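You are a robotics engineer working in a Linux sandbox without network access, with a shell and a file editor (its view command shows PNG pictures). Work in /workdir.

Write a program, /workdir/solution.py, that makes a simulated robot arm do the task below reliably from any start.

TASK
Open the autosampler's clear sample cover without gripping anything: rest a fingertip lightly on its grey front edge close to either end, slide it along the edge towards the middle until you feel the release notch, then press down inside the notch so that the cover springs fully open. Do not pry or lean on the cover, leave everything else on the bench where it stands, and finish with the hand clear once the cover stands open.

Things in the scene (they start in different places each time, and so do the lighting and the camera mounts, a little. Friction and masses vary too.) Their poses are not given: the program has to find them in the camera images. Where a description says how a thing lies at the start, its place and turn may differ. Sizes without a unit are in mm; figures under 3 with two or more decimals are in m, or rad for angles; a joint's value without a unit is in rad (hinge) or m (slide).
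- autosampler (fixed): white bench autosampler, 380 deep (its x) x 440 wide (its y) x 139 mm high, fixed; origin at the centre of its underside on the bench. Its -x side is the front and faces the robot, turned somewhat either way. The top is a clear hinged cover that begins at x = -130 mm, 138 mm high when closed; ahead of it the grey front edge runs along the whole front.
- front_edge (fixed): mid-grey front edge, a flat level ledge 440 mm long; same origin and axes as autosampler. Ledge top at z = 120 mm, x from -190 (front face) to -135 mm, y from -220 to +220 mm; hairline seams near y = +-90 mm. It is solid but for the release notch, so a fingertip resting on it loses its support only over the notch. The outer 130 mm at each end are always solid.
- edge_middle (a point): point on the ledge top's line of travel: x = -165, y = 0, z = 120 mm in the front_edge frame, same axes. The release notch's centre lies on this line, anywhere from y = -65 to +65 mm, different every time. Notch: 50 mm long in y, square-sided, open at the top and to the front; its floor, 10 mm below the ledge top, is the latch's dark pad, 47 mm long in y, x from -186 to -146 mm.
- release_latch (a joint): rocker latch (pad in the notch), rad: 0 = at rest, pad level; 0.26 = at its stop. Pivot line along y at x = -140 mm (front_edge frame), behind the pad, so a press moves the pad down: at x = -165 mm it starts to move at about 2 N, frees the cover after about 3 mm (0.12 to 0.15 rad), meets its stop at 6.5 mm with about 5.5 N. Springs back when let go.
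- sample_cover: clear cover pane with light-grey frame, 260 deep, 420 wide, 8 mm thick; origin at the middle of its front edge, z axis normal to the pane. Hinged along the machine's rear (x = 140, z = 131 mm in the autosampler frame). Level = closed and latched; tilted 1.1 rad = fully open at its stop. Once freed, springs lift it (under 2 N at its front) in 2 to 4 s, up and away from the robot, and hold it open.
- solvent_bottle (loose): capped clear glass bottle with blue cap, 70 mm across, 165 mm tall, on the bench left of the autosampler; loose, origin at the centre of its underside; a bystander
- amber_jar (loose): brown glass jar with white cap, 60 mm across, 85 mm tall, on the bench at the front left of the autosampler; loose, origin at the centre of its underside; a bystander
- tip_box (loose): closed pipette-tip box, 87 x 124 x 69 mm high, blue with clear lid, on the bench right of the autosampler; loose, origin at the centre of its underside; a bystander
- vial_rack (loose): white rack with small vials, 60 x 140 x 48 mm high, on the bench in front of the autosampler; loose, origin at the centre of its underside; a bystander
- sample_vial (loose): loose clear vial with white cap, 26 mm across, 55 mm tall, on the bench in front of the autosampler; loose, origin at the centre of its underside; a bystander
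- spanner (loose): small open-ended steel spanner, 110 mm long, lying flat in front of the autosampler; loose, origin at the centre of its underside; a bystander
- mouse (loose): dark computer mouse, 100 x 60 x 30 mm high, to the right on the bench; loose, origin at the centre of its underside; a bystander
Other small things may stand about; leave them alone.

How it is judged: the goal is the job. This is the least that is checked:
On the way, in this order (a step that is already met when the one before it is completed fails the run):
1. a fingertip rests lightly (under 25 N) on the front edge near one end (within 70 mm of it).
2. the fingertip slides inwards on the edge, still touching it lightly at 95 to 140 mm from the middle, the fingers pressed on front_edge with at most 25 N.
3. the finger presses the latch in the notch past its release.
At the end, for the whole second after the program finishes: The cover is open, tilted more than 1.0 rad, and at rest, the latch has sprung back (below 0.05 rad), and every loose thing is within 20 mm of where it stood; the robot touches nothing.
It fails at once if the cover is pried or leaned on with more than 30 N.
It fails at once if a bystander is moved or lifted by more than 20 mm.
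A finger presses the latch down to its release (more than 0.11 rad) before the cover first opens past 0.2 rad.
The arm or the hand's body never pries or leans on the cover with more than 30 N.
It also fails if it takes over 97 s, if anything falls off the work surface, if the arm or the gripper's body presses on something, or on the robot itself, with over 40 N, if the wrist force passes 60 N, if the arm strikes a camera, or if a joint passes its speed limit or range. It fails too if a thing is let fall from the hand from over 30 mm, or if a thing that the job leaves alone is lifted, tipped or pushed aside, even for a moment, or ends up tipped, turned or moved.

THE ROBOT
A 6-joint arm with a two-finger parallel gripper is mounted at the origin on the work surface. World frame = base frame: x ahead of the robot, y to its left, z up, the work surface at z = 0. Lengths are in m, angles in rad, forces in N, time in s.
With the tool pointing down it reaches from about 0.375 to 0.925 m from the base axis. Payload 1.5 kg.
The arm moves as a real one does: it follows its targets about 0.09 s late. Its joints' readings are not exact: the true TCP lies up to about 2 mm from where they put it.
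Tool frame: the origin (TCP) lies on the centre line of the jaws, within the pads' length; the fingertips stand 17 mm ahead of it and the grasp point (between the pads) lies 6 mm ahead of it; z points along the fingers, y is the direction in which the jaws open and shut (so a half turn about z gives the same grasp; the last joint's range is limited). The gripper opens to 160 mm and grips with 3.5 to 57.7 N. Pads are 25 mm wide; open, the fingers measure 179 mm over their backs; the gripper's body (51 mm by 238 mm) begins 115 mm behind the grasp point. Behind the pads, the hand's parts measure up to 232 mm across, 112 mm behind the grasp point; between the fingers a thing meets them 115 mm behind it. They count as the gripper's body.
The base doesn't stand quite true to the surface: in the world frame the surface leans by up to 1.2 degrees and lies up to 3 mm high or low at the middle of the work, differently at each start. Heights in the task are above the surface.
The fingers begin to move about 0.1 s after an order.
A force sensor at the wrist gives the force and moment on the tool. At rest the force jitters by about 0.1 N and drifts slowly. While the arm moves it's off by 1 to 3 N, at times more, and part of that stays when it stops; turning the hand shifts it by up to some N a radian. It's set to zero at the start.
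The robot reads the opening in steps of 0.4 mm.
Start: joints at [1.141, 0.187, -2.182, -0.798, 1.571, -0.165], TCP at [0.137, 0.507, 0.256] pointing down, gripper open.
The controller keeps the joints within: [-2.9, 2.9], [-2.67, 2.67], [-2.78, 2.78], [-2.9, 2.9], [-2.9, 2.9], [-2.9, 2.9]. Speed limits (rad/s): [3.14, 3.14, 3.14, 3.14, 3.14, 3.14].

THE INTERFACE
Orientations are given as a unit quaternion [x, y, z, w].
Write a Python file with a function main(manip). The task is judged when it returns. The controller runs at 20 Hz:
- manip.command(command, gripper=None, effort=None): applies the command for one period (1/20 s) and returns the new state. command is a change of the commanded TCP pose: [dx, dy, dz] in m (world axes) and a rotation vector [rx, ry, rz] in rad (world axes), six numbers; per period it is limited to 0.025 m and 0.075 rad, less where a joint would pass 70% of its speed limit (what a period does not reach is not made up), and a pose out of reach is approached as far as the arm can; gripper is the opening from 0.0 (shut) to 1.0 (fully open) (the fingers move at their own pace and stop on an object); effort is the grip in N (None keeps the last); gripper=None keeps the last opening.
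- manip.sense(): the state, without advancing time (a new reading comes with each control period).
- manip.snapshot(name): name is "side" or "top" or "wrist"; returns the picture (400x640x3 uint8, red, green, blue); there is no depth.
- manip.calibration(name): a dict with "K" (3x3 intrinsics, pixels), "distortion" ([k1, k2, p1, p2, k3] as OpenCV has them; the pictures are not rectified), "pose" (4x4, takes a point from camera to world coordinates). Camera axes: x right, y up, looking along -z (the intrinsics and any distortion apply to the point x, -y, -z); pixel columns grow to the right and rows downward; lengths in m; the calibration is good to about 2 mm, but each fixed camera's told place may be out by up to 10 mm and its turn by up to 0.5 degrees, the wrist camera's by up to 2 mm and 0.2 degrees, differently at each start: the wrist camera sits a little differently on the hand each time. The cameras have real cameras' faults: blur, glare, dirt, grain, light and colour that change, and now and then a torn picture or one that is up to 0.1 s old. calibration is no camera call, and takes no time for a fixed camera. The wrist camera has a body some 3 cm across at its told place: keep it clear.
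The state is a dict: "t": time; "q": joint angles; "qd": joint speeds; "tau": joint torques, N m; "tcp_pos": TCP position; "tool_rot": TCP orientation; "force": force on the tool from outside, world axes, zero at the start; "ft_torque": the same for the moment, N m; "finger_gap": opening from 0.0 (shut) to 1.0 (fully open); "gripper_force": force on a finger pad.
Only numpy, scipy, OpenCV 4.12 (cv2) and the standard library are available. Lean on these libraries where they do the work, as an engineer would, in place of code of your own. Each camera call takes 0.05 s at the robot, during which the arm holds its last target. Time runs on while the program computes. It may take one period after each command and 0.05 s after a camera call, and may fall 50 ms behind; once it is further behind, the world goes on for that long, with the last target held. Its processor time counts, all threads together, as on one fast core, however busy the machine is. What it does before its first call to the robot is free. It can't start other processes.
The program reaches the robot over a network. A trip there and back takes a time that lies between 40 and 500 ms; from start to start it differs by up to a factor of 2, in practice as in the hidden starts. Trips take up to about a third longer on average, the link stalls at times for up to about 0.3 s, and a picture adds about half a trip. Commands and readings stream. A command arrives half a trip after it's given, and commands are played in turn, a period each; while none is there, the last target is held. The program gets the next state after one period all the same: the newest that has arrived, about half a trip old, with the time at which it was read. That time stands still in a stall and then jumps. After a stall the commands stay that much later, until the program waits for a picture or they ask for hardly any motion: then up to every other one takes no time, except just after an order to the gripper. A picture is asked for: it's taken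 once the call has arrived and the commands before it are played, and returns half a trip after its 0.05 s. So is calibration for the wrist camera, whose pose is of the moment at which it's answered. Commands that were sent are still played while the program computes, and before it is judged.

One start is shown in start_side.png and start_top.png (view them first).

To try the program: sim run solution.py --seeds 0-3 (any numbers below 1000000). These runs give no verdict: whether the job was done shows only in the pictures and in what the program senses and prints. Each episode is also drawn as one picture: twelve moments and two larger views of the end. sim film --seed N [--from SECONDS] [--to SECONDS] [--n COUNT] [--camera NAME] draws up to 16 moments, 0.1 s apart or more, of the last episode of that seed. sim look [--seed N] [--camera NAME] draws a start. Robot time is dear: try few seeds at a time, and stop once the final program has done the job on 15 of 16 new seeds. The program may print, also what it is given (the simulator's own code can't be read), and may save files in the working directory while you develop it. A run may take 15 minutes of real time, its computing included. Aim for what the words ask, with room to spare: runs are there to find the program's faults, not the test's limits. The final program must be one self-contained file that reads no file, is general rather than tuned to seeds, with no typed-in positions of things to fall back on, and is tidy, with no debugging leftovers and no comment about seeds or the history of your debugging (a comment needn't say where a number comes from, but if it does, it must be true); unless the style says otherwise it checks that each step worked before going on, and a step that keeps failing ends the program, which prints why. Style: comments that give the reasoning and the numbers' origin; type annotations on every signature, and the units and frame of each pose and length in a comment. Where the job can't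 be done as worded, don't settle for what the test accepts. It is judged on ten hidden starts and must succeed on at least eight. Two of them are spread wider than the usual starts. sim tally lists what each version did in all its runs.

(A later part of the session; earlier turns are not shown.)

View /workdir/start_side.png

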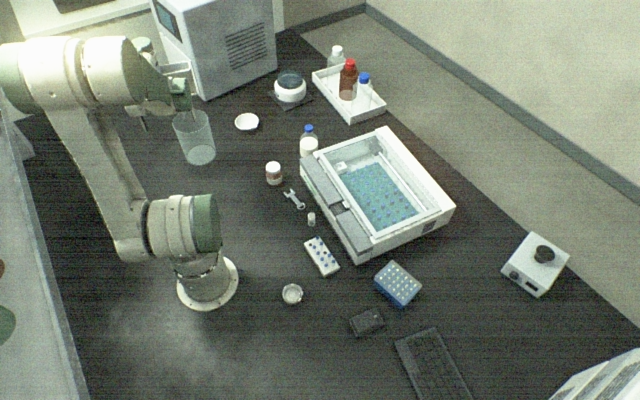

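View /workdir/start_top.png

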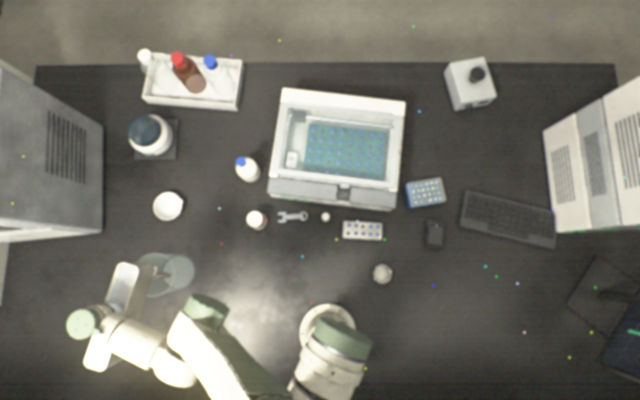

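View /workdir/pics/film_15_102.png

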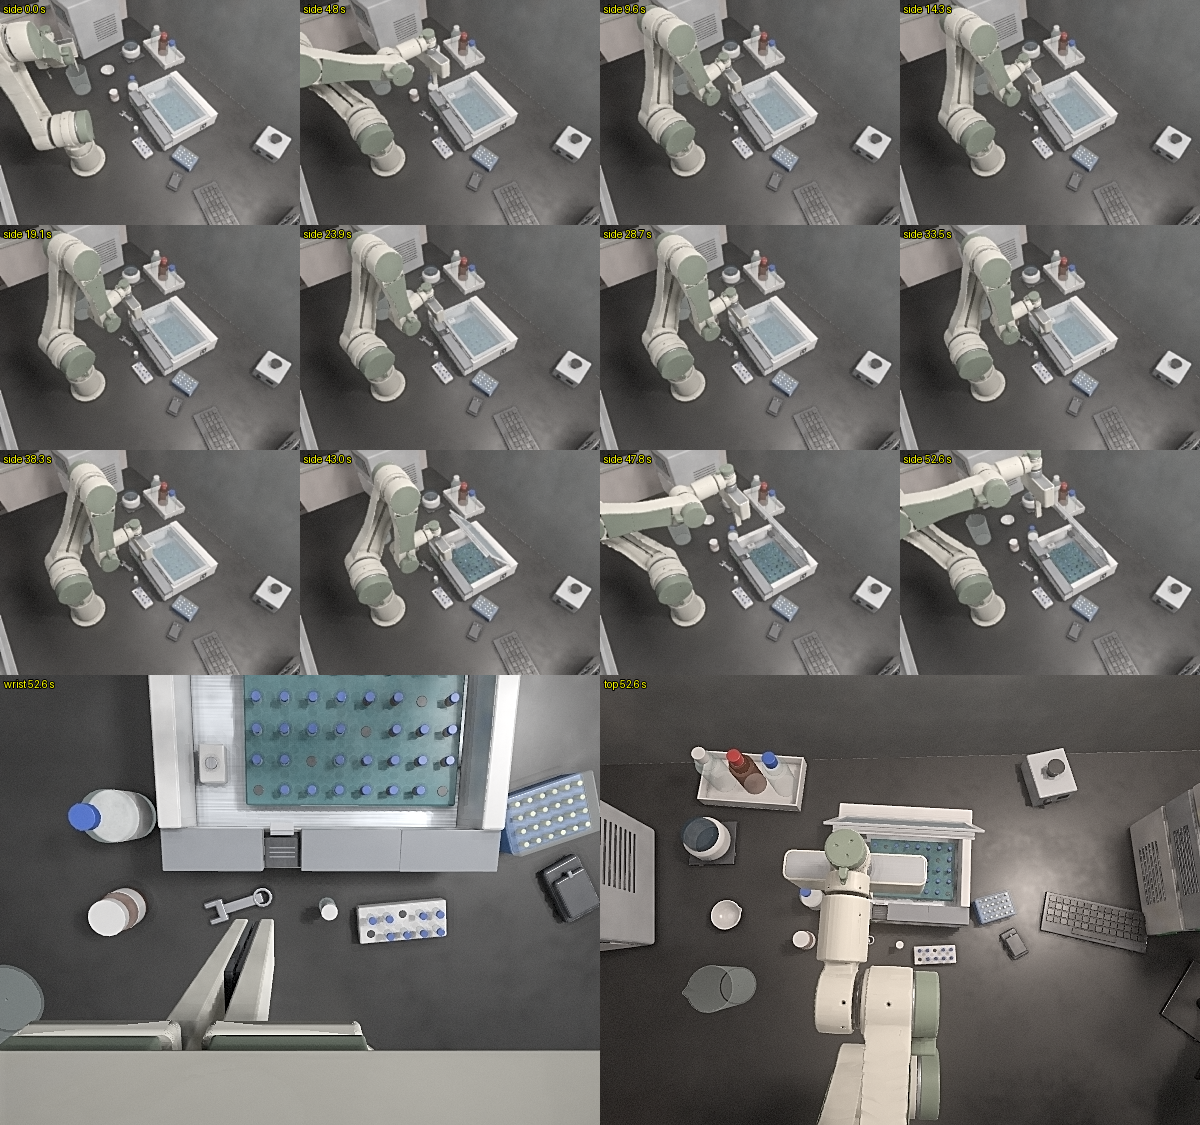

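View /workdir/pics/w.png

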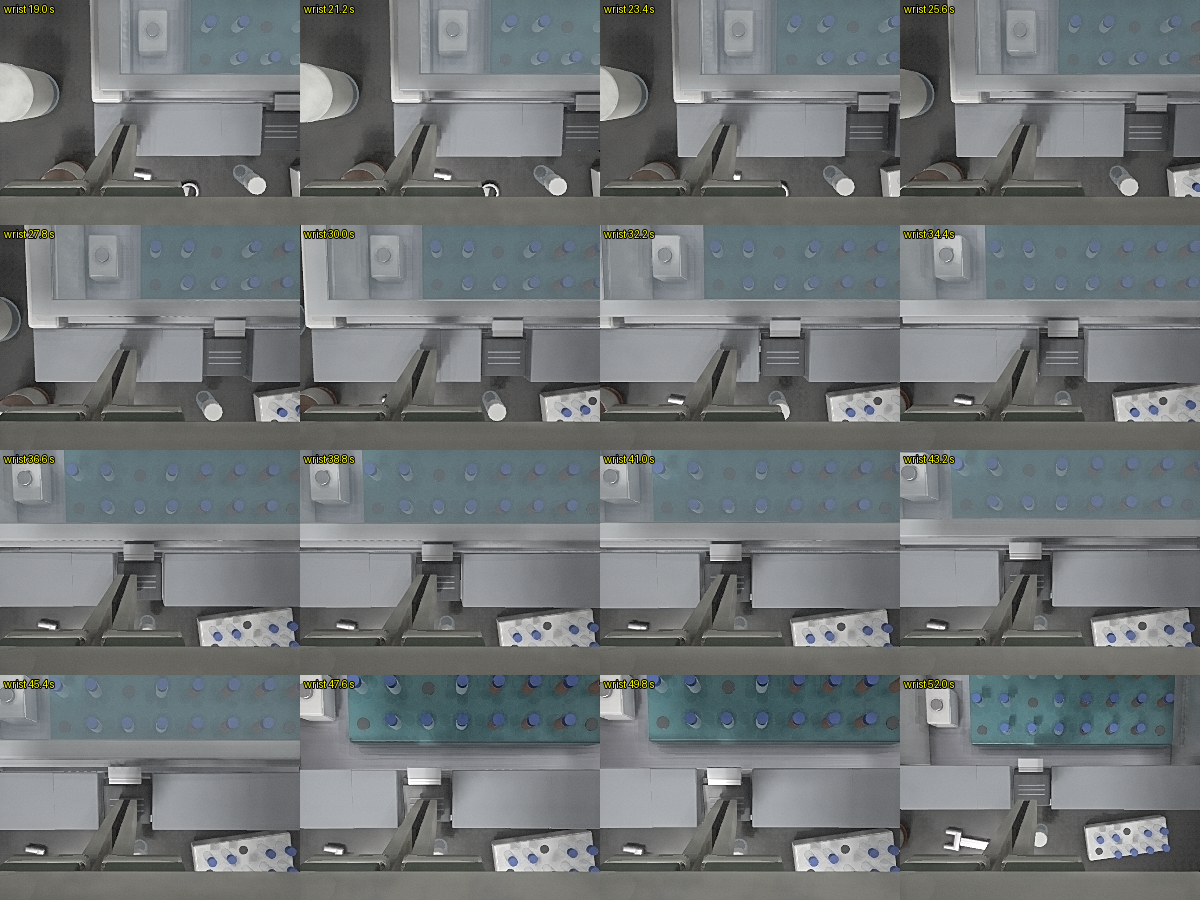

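```bash
cd /workdir; sim run solution.py --seeds 104-109
```

```text
seed 104: ran (57.13 s, 0.39 s of it while the program computed)
  peaks (forces smoothed over 0.04 s; joint_speed as a share of its limit): {'wrist_N': 11.52, 'joint_speed': 0.32}
  printed:
    the autosampler is at x = 0.678 m, y = -0.018 m, turned -0.14 rad
    slid from y = 185 mm with 3.7 to 7.2 N and felt the notch at y = 16 mm
    pressed the pad 9.1 mm down with 11.6 N
    the cover is at 1.11 rad
seed 105: ran (55.03 s, 0.39 s of it while the program computed)
  peaks (forces smoothed over 0.04 s; joint_speed as a share of its limit): {'wrist_N': 12.29, 'joint_speed': 0.38}
  printed:
    the autosampler is at x = 0.610 m, y = 0.093 m, turned 0.01 rad
    slid from y = 185 mm with 3.8 to 8.1 N and felt the notch at y = 15 mm
    pressed the pad 8.5 mm down with 12.2 N
    the cover is at 1.11 rad
seed 106: ran (57.27 s, 0.41 s of it while the program computed)
  peaks (forces smoothed over 0.04 s; joint_speed as a share of its limit): {'wrist_N': 11.48, 'joint_speed': 0.3}
  printed:
    the autosampler is at x = 0.703 m, y = -0.022 m, turned -0.01 rad
    slid from y = -185 mm with 2.8 to 7.3 N and felt the notch at y = -26 mm
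    pressed the pad 7.5 mm down with 11.5 N
    the cover is at 1.08 rad
seed 107: ran (54.53 s, 0.38 s of it while the program computed)
  peaks (forces smoothed over 0.04 s; joint_speed as a share of its limit): {'wrist_N': 13.09, 'joint_speed': 0.37}
  printed:
    the autosampler is at x = 0.614 m, y = -0.050 m, turned 0.10 rad
    slid from y = -185 mm with 2.5 to 8.9 N and felt the notch at y = -44 mm
    pressed the pad 8.5 mm down with 12.9 N
    the cover is at 1.10 rad
seed 108: ran (56.73 s, 0.35 s of it while the program computed)
  peaks (forces smoothed over 0.04 s; joint_speed as a share of its limit): {'wrist_N': 12.18, 'joint_speed': 0.32}
  printed:
    the autosampler is at x = 0.686 m, y = 0.045 m, turned -0.06 rad
    slid from y = 185 mm with 3.8 to 7.2 N and felt the notch at y = -11 mm
    pressed the pad 9.1 mm down with 12.5 N
    the cover is at 1.08 rad
seed 109: ran (58.48 s, 0.37 s of it while the program computed)
  peaks (forces smoothed over 0.04 s; joint_speed as a share of its limit): {'wrist_N': 12.88, 'joint_speed': 0.39}
  printed:
    the autosampler is at x = 0.615 m, y = -0.024 m, turned -0.07 rad
    slid from y = 185 mm with 3.9 to 8.6 N and felt the notch at y = 9 mm
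    pressed the pad 7.7 mm down with 12.9 N
    the cover is at 1.09 rad
seed 104 drawn, picture: /workdir/pics/film_21_104.png
seed 105 drawn, picture: /workdir/pics/film_21_105.png
seed 106 drawn, picture: /workdir/pics/film_21_106.png
seed 107 drawn, picture: /workdir/pics/film_21_107.png
seed 108 drawn, picture: /workdir/pics/film_21_108.png
seed 109 drawn, picture: /workdir/pics/film_21_109.png
6 run
```

```bash
cd /workdir; sim run solution.py --seeds 110-115; sim tally; python3 -c "
import cv2,numpy as np,glob
I=[]
for s in range(100,116):
    im=cv2.imread(glob.glob('pics/film_*_%d.png'%s)[0]); I.append(np.hstack([im[:225,50:290],im[450:675,950:1190]]))
cv2.imwrite('pics/m.png',np.vstack([np.hstack(I[i:i+4]) for i in range(0,16,4)]))"
```

View /workdir/pics/m.png

```text
seed 110: ran (63.71 s, 0.38 s of it while the program computed)
  peaks (forces smoothed over 0.04 s; joint_speed as a share of its limit): {'wrist_N': 11.6, 'joint_speed': 0.35}
  printed:
    the autosampler is at x = 0.655 m, y = 0.104 m, turned 0.01 rad
    slid from y = 185 mm with 3.4 to 7.8 N and felt the notch at y = -56 mm
    pressed the pad 8.8 mm down with 11.8 N
    the cover is at 1.08 rad
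seed 111: ran (53.14 s, 0.36 s of it while the program computed)
  peaks (forces smoothed over 0.04 s; joint_speed as a share of its limit): {'wrist_N': 12.12, 'joint_speed': 0.31}
  printed:
    the autosampler is at x = 0.646 m, y = -0.152 m, turned 0.07 rad
    slid from y = -185 mm with 2.3 to 7.2 N and felt the notch at y = -32 mm
    pressed the pad 8.7 mm down with 12.1 N
    the cover is at 1.10 rad
seed 112: ran (64.37 s, 0.39 s of it while the program computed)
  peaks (forces smoothed over 0.04 s; joint_speed as a share of its limit): {'wrist_N': 12.11, 'joint_speed': 0.32}
  printed:
    the autosampler is at x = 0.666 m, y = 0.103 m, turned -0.19 rad
    slid from y = 185 mm with 3.0 to 7.4 N and felt the notch at y = -25 mm
    pressed the pad 8.1 mm down with 12.2 N
    the cover is at 1.08 rad
seed 113: ran (53.93 s, 0.38 s of it while the program computed)
  peaks (forces smoothed over 0.04 s; joint_speed as a share of its limit): {'wrist_N': 11.01, 'joint_speed': 0.29}
  printed:
    the autosampler is at x = 0.706 m, y = -0.075 m, turned 0.05 rad
    slid from y = -185 mm with 3.1 to 8.0 N and felt the notch at y = -60 mm
    pressed the pad 7.5 mm down with 10.9 N
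    the cover is at 1.10 rad
seed 114: ran (63.37 s, 0.36 s of it while the program computed)
  peaks (forces smoothed over 0.04 s; joint_speed as a share of its limit): {'wrist_N': 11.29, 'joint_speed': 0.32}
  printed:
    the autosampler is at x = 0.676 m, y = -0.075 m, turned 0.08 rad
    slid from y = -185 mm with 2.9 to 7.1 N and felt the notch at y = 52 mm
    pressed the pad 8.6 mm down with 11.6 N
    the cover is at 1.08 rad
seed 115: ran (55.73 s, 0.38 s of it while the program computed)
  peaks (forces smoothed over 0.04 s; joint_speed as a share of its limit): {'wrist_N': 11.74, 'joint_speed': 0.28}
  printed:
    the autosampler is at x = 0.709 m, y = -0.073 m, turned 0.13 rad
    slid from y = -185 mm with 2.7 to 6.7 N and felt the notch at y = -36 mm
    pressed the pad 7.7 mm down with 11.4 N
    the cover is at 1.11 rad
seed 110 drawn, picture: /workdir/pics/film_27_110.png
seed 111 drawn, picture: /workdir/pics/film_27_111.png
seed 112 drawn, picture: /workdir/pics/film_27_112.png
seed 113 drawn, picture: /workdir/pics/film_27_113.png
seed 114 drawn, picture: /workdir/pics/film_27_114.png
seed 115 drawn, picture: /workdir/pics/film_27_115.png
6 run
version 1, cap.py: 2 runs, on seeds 0-1; peak wrist force 0 N, highest fall 0 mm, largest shift of a thing to be left alone 0 mm
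version 2, e1.py: 2 runs, on seeds 0,11; peak wrist force 4 N, highest fall 0 mm, largest shift of a thing to be left alone 0 mm
version 3, e2.py: 1 runs, on seeds 0; peak wrist force 11 N, highest fall 0 mm, largest shift of a thing to be left alone 0 mm
version 4, dev.py: 2 runs, on seeds 0,11; peak wrist force 16 N, highest fall 0 mm, largest shift of a thing to be left alone 0 mm
version 5, dev.py: 3 runs, on seeds 8,11,13; peak wrist force 14 N, highest fall 0 mm, largest shift of a thing to be left alone 0 mm
version 6, dev.py: 1 runs, on seeds 9; peak wrist force 12 N, highest fall 0 mm, largest shift of a thing to be left alone 0 mm
version 7, solution.py as it stands: 16 runs, on seeds 100-115; peak wrist force 14 N, highest fall 0 mm, largest shift of a thing to be left alone 0 mm
```

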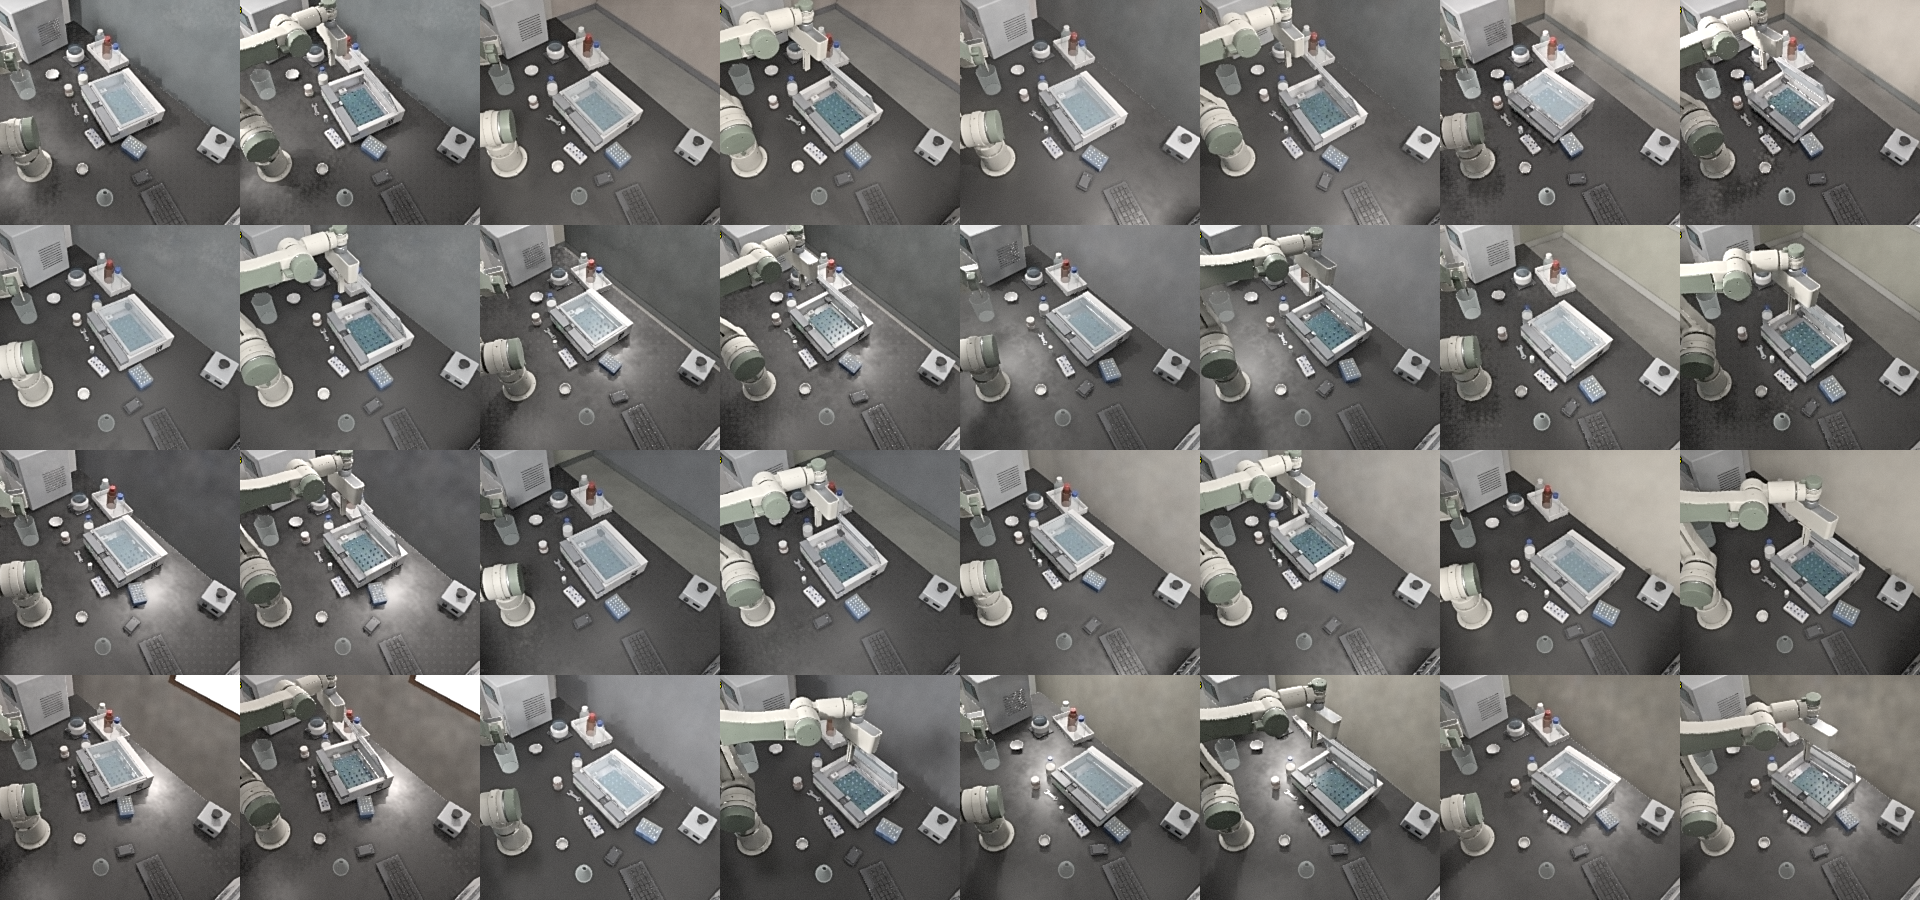

